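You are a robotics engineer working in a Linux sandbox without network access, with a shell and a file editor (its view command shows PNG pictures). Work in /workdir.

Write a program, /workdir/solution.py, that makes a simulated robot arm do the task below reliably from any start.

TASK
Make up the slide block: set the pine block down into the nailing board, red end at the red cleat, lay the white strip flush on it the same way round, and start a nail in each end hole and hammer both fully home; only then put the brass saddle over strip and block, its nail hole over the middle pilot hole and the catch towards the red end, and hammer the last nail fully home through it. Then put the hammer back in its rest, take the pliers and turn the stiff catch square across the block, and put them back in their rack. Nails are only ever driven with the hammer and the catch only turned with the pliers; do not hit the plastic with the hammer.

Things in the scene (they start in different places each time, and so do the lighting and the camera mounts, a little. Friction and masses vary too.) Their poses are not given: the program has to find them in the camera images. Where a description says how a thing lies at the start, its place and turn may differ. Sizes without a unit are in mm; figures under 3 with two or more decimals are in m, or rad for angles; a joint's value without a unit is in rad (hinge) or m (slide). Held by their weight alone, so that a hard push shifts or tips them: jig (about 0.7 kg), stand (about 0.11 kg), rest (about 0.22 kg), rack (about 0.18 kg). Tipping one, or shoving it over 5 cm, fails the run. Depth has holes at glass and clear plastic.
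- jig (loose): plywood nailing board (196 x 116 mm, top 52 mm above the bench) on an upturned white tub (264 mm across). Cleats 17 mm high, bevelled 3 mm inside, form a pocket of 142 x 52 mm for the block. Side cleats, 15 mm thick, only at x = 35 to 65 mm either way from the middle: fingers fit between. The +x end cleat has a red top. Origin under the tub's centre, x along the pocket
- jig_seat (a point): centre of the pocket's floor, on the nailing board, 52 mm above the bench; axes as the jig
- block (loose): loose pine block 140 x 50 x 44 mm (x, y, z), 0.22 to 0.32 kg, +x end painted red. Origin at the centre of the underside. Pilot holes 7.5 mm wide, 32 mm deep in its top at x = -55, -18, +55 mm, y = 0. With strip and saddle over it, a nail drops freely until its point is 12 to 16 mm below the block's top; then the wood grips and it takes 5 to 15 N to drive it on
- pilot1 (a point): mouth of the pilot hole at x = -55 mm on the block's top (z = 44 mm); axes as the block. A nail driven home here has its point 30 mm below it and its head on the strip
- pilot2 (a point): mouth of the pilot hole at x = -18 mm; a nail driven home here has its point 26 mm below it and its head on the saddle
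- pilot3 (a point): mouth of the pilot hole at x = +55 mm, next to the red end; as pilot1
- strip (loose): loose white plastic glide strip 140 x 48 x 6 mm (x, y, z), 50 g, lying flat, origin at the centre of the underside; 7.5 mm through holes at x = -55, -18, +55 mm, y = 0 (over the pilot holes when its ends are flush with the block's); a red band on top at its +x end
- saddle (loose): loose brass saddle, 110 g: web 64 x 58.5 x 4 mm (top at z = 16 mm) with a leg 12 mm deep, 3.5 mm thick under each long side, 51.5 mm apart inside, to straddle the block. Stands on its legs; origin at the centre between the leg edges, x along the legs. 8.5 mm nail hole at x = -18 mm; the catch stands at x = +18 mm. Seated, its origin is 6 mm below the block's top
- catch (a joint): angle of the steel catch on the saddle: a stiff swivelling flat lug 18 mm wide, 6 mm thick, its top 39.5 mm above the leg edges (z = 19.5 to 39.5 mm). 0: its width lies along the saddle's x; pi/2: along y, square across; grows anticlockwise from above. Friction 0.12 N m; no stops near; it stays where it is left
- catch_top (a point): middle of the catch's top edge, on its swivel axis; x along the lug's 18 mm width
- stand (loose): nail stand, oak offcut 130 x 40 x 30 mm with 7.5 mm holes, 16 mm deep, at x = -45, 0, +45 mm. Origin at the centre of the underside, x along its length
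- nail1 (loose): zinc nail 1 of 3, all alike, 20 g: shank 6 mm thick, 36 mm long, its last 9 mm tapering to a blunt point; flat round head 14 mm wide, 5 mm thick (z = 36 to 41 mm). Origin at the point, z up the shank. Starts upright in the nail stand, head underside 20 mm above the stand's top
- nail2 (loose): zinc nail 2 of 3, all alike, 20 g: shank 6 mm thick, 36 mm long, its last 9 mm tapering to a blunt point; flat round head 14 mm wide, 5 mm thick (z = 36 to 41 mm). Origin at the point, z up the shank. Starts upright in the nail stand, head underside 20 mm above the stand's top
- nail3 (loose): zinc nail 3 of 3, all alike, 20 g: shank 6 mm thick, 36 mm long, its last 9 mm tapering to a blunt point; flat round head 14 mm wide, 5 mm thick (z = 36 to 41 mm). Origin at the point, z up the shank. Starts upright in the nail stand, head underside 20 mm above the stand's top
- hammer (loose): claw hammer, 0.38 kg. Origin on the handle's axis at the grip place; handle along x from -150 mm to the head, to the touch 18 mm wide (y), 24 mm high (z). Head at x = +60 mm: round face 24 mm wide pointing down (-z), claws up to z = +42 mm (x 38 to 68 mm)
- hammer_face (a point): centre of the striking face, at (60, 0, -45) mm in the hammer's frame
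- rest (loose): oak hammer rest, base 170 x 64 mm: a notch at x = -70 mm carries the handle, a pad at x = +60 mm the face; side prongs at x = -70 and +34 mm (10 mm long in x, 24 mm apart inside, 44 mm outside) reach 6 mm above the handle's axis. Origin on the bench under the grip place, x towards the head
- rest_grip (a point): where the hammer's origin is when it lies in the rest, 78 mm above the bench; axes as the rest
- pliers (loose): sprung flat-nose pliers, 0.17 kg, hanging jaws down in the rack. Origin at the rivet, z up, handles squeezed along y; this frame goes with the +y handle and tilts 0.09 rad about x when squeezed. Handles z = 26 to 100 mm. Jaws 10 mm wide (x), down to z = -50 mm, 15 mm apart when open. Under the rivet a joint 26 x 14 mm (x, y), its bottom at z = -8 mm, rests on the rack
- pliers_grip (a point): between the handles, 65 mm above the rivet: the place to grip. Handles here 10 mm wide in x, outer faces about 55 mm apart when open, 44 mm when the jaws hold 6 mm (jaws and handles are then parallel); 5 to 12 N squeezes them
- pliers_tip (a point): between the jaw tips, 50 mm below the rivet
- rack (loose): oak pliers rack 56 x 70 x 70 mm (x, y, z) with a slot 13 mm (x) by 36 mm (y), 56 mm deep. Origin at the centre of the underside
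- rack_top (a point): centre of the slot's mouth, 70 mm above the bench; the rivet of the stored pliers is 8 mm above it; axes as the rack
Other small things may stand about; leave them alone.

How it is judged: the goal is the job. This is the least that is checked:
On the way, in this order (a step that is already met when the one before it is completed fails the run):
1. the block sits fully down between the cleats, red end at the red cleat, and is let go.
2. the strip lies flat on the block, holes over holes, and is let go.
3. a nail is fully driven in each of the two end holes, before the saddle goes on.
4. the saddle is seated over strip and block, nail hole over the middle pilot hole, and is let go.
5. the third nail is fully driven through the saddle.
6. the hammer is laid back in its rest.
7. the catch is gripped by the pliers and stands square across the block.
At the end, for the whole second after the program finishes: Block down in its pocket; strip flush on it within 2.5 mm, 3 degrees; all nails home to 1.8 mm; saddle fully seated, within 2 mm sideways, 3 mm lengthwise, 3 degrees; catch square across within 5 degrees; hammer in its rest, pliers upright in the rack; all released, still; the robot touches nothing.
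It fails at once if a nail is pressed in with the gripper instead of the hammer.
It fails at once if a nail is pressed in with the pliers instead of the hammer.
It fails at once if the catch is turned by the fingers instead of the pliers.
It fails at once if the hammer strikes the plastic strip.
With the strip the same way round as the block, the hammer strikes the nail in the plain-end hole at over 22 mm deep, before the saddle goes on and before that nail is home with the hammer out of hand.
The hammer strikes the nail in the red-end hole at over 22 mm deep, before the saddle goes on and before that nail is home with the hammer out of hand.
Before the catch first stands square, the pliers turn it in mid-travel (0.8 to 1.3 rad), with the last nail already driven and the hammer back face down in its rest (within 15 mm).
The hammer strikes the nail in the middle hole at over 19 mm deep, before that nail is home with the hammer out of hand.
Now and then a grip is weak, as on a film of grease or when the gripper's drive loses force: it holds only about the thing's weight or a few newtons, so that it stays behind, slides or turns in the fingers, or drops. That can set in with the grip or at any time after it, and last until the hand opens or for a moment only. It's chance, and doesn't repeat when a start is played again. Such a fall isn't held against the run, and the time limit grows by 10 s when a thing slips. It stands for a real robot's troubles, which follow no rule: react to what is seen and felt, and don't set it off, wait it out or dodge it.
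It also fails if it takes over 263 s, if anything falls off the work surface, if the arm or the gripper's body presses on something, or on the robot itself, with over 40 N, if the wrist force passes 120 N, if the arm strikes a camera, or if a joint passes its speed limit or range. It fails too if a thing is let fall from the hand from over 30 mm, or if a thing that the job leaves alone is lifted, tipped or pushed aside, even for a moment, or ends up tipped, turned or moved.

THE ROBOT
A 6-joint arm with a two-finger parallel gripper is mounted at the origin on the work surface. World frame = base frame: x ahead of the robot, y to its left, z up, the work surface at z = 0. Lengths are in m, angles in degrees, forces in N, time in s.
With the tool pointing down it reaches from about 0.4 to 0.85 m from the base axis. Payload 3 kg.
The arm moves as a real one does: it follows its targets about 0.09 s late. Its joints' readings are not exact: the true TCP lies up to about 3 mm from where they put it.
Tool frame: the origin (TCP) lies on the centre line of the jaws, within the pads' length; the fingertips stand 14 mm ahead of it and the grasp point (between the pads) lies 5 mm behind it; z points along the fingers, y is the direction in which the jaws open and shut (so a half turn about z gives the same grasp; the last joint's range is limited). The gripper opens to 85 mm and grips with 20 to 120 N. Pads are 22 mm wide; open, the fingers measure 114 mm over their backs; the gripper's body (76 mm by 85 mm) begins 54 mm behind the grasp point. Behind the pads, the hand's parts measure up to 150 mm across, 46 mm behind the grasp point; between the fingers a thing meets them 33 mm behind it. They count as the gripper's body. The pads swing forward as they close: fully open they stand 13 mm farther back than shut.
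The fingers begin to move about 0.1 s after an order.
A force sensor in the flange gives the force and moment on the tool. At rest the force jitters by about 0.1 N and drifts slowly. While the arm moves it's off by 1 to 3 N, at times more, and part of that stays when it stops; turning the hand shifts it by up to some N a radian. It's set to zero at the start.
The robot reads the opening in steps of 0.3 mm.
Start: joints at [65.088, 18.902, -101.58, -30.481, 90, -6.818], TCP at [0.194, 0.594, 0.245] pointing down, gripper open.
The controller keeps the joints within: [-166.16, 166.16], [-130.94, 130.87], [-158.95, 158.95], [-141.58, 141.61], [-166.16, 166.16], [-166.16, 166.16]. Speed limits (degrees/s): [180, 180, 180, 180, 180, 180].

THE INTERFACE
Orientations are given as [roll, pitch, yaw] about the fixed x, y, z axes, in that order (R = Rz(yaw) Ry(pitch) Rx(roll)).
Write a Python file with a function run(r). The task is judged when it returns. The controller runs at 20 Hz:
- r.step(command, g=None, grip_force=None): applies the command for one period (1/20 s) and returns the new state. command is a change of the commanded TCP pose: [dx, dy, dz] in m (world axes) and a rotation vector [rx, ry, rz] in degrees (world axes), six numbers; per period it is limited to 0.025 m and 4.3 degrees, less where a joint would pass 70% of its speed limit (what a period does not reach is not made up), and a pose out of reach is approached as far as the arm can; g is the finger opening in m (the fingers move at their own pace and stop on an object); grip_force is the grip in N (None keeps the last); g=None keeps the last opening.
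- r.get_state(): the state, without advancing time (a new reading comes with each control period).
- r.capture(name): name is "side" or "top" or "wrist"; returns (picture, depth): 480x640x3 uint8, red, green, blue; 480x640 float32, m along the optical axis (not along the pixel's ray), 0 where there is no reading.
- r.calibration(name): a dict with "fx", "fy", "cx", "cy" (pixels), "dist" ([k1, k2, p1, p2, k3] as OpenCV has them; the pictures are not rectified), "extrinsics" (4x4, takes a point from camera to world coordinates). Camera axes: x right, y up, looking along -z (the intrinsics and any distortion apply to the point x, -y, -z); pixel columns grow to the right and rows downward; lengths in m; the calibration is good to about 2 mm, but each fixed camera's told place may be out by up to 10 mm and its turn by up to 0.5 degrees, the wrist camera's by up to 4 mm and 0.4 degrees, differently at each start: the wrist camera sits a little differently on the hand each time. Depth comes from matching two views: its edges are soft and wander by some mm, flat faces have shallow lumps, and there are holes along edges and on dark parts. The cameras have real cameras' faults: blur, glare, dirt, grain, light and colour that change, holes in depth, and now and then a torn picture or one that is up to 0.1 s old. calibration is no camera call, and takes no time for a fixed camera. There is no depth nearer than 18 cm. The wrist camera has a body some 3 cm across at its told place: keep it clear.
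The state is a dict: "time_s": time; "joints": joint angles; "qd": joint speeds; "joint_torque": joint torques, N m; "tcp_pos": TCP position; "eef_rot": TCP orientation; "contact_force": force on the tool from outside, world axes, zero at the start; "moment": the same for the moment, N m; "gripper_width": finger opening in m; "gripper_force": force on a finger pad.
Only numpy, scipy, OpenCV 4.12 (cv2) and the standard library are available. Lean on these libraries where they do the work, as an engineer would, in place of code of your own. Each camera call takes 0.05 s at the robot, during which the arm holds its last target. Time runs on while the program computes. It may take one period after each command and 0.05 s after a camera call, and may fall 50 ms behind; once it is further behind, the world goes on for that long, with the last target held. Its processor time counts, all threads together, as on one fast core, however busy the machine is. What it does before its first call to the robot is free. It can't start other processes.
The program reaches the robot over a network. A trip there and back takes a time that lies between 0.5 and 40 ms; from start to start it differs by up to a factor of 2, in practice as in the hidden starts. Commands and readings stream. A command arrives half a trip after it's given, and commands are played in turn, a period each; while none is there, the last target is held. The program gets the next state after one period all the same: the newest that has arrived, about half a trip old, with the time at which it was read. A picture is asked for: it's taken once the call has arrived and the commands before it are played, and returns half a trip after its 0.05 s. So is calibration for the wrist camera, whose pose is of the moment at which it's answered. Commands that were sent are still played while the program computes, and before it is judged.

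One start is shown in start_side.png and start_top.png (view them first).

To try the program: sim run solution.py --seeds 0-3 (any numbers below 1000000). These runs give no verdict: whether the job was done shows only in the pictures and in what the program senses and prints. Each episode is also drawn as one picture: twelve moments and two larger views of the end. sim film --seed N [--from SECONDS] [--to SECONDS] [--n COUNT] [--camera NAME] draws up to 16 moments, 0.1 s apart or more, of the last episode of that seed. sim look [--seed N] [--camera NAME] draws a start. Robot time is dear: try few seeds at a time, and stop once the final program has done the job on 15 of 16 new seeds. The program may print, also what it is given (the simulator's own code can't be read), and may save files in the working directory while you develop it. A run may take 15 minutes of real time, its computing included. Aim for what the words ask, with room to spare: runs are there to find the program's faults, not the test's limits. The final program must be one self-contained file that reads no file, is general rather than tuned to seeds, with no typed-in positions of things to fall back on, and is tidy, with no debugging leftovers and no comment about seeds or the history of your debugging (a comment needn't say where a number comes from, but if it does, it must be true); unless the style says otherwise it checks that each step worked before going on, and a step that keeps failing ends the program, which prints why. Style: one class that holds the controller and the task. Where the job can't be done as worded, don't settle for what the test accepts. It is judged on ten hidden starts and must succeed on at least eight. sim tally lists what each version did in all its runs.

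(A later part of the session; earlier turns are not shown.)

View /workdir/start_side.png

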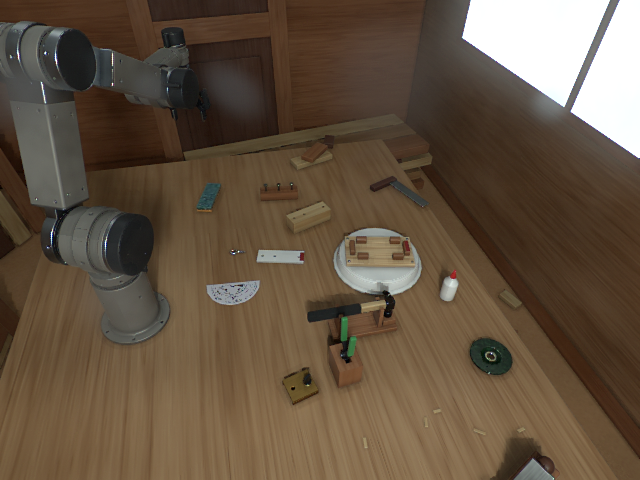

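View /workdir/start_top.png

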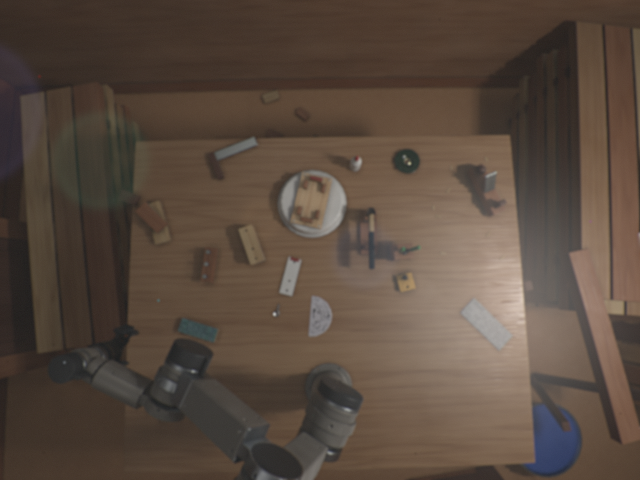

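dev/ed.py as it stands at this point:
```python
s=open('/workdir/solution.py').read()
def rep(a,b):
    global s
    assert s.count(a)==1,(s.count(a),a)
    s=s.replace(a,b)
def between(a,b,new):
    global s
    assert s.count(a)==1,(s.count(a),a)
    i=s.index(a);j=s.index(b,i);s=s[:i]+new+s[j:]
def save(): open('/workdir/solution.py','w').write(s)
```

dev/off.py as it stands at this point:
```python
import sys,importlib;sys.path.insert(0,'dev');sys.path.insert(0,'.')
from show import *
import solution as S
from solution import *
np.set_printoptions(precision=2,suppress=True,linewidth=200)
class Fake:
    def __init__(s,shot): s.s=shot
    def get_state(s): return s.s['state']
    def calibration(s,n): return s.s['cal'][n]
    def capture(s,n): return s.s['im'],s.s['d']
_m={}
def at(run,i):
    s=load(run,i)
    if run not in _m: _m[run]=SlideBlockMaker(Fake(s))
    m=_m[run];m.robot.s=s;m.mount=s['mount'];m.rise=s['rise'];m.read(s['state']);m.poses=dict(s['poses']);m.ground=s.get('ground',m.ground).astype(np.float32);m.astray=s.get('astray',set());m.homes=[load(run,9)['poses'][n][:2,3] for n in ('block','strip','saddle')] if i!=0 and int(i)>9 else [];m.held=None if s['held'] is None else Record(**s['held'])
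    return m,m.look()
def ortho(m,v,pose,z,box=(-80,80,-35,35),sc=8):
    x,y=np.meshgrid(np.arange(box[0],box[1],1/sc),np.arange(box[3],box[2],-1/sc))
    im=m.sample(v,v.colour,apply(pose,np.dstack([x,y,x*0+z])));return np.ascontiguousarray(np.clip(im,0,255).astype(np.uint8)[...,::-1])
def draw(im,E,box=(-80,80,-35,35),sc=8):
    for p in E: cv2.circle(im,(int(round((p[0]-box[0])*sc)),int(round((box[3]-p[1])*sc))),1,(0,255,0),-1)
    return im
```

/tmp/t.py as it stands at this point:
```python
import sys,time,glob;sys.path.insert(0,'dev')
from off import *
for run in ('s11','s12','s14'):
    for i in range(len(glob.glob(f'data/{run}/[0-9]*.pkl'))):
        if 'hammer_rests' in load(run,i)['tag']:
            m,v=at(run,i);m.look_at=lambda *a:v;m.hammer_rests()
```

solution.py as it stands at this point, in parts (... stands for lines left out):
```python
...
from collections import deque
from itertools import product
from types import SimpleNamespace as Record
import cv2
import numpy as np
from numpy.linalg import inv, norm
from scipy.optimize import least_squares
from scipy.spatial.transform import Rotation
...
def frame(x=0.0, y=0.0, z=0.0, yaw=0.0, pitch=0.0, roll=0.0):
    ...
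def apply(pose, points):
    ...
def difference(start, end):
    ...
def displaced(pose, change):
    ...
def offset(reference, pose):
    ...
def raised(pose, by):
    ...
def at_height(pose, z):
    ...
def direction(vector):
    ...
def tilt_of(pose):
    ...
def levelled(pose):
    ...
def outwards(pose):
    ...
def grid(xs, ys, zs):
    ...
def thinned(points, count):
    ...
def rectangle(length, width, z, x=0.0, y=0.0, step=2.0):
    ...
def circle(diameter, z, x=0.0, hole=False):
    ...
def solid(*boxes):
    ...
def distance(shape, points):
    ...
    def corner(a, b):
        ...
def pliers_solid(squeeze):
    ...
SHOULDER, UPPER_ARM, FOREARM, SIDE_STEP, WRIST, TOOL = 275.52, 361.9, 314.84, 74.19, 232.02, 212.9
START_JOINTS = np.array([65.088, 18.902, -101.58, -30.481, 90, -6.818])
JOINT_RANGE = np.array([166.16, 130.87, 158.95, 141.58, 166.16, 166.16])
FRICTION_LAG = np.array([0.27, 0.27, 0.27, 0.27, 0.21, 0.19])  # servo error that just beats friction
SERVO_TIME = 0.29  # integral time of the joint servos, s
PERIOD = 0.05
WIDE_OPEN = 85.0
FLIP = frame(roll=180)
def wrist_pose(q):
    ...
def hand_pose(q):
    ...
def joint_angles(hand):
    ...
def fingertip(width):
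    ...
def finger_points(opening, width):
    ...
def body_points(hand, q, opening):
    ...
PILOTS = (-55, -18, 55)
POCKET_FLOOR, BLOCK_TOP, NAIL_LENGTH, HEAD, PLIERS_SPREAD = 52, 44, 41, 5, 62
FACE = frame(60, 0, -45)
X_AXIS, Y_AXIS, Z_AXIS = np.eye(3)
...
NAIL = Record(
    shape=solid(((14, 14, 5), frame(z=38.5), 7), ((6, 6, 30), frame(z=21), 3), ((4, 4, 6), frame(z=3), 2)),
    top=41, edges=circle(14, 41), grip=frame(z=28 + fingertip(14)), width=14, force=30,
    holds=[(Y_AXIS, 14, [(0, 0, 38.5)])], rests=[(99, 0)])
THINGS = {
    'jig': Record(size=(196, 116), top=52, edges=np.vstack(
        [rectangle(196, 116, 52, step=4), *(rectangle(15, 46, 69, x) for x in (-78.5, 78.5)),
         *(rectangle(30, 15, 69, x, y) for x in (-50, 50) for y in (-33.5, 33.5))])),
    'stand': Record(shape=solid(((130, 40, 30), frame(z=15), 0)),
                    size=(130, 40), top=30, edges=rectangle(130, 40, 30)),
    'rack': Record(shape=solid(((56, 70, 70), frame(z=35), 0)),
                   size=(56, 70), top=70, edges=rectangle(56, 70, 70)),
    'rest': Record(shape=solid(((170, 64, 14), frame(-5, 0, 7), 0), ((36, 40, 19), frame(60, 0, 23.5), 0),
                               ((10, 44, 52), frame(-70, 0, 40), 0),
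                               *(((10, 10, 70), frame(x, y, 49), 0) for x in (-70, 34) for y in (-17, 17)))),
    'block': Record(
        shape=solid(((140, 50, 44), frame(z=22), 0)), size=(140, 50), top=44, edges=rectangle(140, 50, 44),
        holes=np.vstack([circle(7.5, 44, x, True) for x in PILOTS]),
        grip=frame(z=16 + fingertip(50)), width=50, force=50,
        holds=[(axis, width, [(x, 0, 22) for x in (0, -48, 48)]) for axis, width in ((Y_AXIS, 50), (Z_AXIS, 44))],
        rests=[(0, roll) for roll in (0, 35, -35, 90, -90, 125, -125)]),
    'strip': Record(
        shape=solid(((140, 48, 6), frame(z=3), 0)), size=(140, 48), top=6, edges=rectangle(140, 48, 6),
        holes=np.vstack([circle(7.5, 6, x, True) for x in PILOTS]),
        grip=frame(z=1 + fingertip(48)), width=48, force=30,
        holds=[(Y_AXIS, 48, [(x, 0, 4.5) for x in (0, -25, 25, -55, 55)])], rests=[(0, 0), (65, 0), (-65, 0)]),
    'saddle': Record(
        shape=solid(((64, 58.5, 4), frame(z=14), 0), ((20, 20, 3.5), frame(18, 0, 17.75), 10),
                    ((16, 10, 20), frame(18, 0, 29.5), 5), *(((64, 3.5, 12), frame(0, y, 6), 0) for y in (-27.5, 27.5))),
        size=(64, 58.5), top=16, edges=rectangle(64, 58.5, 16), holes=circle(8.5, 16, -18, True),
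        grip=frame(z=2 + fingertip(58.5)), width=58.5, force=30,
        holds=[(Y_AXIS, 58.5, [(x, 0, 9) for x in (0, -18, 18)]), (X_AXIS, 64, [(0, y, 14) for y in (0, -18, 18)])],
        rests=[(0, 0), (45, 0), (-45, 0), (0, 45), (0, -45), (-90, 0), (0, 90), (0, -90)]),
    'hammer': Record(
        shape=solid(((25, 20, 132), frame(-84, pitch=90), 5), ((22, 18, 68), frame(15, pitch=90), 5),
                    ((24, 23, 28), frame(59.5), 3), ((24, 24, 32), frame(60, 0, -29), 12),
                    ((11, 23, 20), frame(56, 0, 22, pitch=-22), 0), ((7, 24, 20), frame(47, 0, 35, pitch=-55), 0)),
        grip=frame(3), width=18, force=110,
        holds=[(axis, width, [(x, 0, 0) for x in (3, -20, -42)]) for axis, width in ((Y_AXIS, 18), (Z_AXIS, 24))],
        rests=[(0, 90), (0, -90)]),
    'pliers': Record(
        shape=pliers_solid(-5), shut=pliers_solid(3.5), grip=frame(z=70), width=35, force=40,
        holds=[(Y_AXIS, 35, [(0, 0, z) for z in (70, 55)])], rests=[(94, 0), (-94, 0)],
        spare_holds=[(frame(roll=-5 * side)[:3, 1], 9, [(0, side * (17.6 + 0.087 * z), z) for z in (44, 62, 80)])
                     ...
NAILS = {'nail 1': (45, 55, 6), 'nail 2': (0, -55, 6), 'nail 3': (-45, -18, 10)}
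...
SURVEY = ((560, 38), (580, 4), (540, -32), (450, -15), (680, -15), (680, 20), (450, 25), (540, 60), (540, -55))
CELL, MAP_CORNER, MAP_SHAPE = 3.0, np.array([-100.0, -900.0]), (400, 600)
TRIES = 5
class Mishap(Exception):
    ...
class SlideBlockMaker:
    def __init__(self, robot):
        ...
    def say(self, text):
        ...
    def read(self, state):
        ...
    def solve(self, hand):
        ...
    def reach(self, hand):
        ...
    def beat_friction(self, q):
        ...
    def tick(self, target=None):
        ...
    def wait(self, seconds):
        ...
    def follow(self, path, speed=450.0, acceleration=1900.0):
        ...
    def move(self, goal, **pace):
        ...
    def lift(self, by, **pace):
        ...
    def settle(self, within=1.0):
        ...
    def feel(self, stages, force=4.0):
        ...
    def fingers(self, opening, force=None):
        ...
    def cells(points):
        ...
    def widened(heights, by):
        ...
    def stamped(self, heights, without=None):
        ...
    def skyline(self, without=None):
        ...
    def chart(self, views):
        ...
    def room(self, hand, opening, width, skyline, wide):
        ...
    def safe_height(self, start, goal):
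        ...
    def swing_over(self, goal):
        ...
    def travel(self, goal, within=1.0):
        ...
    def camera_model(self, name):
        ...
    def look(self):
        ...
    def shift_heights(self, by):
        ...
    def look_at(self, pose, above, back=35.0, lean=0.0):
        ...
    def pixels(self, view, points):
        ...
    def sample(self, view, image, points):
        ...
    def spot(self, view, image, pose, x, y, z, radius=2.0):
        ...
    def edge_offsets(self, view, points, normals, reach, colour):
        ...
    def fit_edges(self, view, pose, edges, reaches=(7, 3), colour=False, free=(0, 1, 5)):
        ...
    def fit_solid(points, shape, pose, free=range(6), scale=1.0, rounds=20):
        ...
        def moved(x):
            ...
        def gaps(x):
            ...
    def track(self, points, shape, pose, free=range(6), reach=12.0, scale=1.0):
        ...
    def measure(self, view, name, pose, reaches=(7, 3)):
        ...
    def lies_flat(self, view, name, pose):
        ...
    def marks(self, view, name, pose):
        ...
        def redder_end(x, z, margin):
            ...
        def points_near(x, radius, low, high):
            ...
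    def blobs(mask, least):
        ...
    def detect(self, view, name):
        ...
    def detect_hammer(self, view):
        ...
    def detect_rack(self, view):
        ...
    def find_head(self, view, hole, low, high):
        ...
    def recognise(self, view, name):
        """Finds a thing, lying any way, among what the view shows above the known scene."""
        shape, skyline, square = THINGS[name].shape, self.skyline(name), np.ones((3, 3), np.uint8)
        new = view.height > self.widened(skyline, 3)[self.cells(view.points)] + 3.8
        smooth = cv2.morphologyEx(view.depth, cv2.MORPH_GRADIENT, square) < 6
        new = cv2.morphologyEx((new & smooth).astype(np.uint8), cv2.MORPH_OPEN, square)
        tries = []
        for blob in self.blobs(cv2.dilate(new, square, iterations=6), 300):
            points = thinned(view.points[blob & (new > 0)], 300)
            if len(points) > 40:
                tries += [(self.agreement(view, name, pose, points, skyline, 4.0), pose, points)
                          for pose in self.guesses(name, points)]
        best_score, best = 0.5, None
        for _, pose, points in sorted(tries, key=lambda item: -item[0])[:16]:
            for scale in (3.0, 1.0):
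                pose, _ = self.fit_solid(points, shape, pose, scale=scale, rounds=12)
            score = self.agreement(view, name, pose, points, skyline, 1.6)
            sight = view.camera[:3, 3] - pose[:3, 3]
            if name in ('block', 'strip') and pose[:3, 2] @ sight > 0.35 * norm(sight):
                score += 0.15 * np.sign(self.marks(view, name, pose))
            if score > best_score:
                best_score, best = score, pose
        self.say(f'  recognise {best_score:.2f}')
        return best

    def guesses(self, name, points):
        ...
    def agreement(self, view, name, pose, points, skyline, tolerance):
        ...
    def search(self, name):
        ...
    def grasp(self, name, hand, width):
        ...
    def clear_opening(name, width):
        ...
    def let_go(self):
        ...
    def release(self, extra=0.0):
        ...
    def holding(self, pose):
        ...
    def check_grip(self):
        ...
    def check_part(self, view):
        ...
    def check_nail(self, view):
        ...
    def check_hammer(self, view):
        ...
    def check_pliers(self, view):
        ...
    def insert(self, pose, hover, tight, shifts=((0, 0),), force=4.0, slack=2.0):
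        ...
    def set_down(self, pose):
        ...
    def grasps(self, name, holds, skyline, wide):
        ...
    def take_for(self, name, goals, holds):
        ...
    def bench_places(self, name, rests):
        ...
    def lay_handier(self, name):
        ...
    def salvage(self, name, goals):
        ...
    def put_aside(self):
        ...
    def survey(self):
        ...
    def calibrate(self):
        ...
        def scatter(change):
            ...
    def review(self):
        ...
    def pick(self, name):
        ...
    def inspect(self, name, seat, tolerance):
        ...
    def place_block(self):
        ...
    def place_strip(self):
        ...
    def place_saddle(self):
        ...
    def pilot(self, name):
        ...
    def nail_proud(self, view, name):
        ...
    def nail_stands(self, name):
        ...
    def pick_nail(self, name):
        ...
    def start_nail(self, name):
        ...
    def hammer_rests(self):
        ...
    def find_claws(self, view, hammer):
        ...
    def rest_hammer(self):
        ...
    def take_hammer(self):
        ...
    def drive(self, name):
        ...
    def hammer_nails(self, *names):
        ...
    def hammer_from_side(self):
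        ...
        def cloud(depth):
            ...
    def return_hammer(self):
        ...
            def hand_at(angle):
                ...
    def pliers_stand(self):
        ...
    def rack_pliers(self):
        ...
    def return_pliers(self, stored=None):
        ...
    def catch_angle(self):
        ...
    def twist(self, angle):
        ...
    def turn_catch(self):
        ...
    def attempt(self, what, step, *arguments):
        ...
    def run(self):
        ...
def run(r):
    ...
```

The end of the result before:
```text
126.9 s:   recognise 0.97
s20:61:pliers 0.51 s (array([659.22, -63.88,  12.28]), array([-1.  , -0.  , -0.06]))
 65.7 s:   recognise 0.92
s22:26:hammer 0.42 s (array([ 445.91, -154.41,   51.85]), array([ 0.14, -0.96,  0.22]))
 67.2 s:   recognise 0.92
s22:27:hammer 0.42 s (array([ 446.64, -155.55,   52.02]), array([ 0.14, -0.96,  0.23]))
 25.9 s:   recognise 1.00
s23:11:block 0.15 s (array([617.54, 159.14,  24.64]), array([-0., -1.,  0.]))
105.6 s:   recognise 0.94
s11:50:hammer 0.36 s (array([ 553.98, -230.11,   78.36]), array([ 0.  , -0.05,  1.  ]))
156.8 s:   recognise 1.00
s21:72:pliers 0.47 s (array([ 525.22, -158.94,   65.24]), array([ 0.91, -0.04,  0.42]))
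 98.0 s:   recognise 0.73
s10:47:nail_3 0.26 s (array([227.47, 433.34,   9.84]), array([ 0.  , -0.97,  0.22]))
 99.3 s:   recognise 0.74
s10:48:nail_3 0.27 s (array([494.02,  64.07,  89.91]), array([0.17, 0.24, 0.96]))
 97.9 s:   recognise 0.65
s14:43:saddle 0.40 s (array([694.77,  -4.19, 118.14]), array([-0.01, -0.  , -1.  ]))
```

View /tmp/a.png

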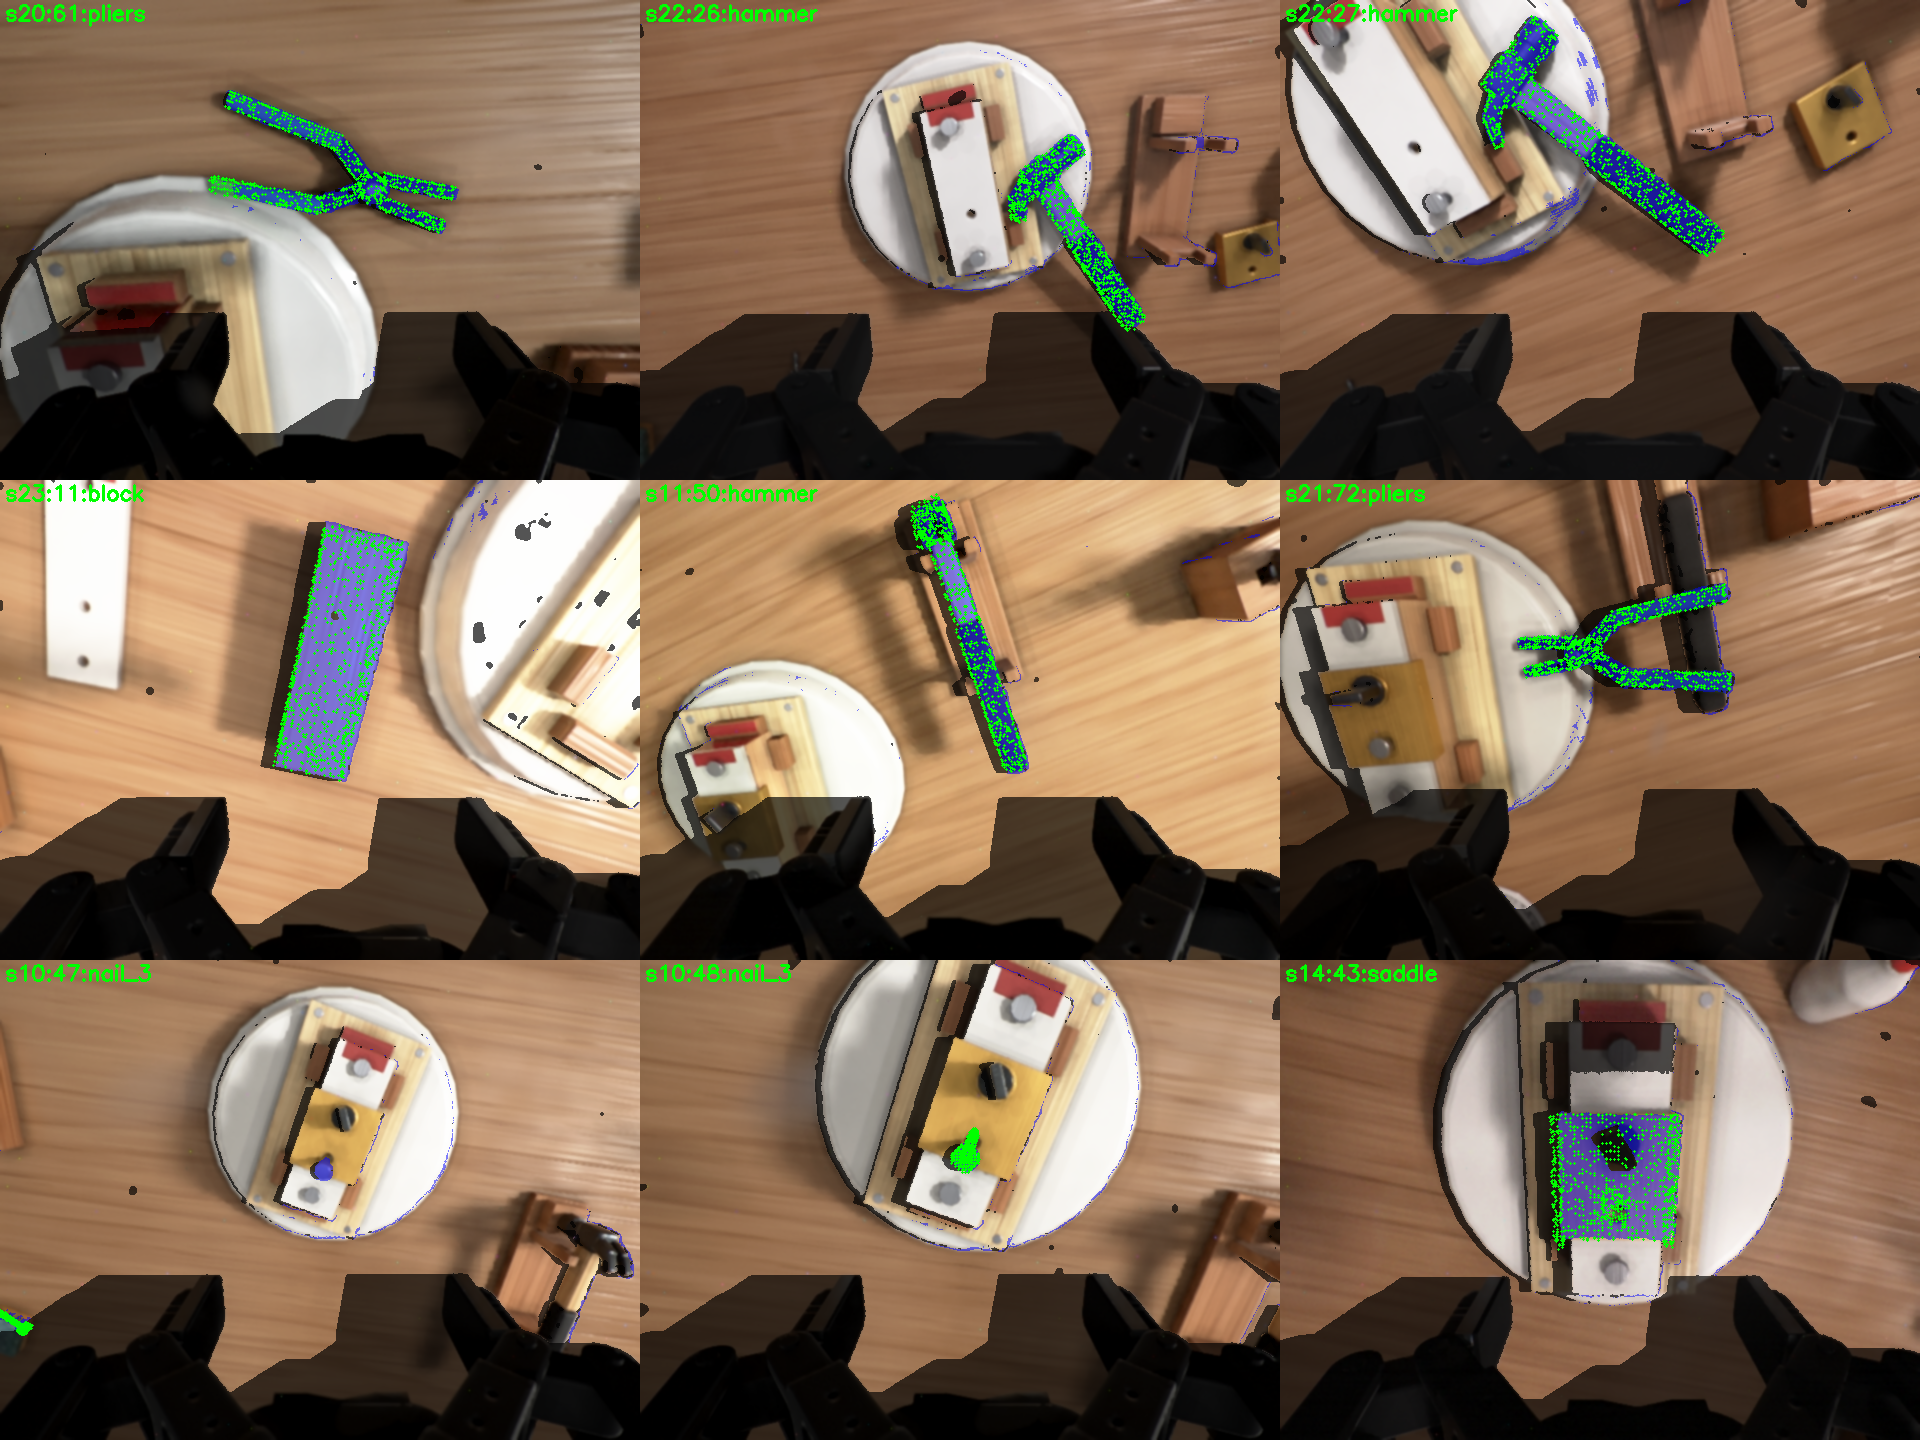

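```bash
cd /workdir && python3 - <<'E'
import sys;sys.path.insert(0,'dev')
from ed import *
rep('''            if len(points) > 40:
                tries''','''            whole = not (blob[[0, -1]].any() or blob[:, [0, -1]].any())
            if len(points) > 40 and (whole or shape.span > 100):
                tries''')
rep('''        best_score, best = 0.5, None
''','''        found = [(0.0, None)]
''')
rep('''            if score > best_score:
                best_score, best = score, pose
        self.say(f'  recognise {best_score:.2f}')
        return best
''','''            if score > 0.55:
                found.append((score - norm(points.mean(0) - self.poses[name][:3, 3]) / 2000, pose))
        self.say(f'  recognise {max(f[0] for f in found):.2f}')
        return max(found, key=lambda item: item[0])[1]
''')
save()
E
cat > /tmp/t.py <<'E'
import sys,time,glob;sys.path.insert(0,'dev')
from off import *
from multiprocessing import Pool
def job(run):
    o=[]
    for i in range(10,len(glob.glob(f'data/{run}/[0-9]*.pkl'))):
        s=load(run,i)
        if s['held'] or s['name']!='wrist':continue
        m,v=at(run,i);m.say=lambda t:None
        THINGS['nail 4']=NAIL;m.poses['nail 4']=frame(*v.camera[:2,3],0)
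        p=m.recognise(v,'nail 4')
        if p is not None:
            sky=m.skyline('nail 4')
            o.append((run,i,s['tag'][-30:],p[:3,3].round(),round(tilt_of(p))))
    return o
if __name__=='__main__':
    for o in Pool(4).map(job,('s10','s11','s12','s13','s14','s20','s21','s22')):
        for x in o:print(*x)
E
python3 /tmp/t.py
```

```text
s10 23 mmer/hammer_rests/look_at/look [ 304. -202.   87.] 91
s10 46 _nail/nail_stands/look_at/look [266. 196.   6.] 98
s10 59 mmer/hammer_rests/look_at/look [486. -59.  10.] 66
s12 58 iers/pliers_stand/look_at/look [600. -58.  36.] 152
s13 64 iers/pliers_stand/look_at/look [ 581. -168.    7.] 97
s14 19 _nail/nail_stands/look_at/look [ 828. -117.  101.] 163
s14 44 /place_saddle/pick/search/look [ 828. -117.  103.] 164
s14 52 /place_saddle/pick/search/look [ 828. -117.  102.] 162
s20 22 mmer/hammer_rests/look_at/look [495. -59.   6.] 94
s20 25 mmer/hammer_rests/look_at/look [496. -59.   5.] 94
s20 39 mmer/hammer_rests/look_at/look [558. -65.   4.] 92
s20 48 mmer/hammer_rests/look_at/look [558. -65.   4.] 90
s20 56 mmer/hammer_rests/look_at/look [590. -59.   6.] 96
s20 58 iers/pliers_stand/look_at/look [554. -67.   3.] 89
s21 17 /place_strip/pick/look_at/look [423.  45.   6.] 95
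s21 26 _nail/nail_stands/look_at/look [403.  -8.   5.] 91
s21 46 mmer/hammer_rests/look_at/look [ 581. -375.  136.] 152
s21 63 mmer/hammer_rests/look_at/look [ 557. -354.  110.] 57
s21 70 _catch/rack_pliers/search/look [ 534. -155.   65.] 114
s21 71 _catch/rack_pliers/search/look [404. -14.   7.] 93
s22 21 _nail/nail_stands/look_at/look [366. -57.   6.] 94
s22 22 mmer/hammer_rests/look_at/look [ 504. -173.   28.] 141
s22 25 mmer/hammer_rests/look_at/look [ 506. -272.   17.] 5
s22 27 est_hammer/search/look_at/look [371. -31.   5.] 88
s22 28 mmer/hammer_rests/look_at/look [ 508. -272.   17.] 2
s22 29 hammer/rest_hammer/search/look [ 508. -272.   17.] 2
s22 30 est_hammer/search/look_at/look [ 511. -147.   24.] 3
s22 31 mmer/hammer_rests/look_at/look [ 508. -271.   17.] 3
s22 32 hammer/rest_hammer/search/look [ 510. -273.   17.] 4
s22 33 est_hammer/search/look_at/look [ 512. -137.   26.] 18
s22 34 mmer/hammer_rests/look_at/look [ 507. -270.   17.] 4
s22 35 hammer/rest_hammer/search/look [ 508. -273.   17.] 1
s22 36 est_hammer/search/look_at/look [ 515. -140.   25.] 15
```

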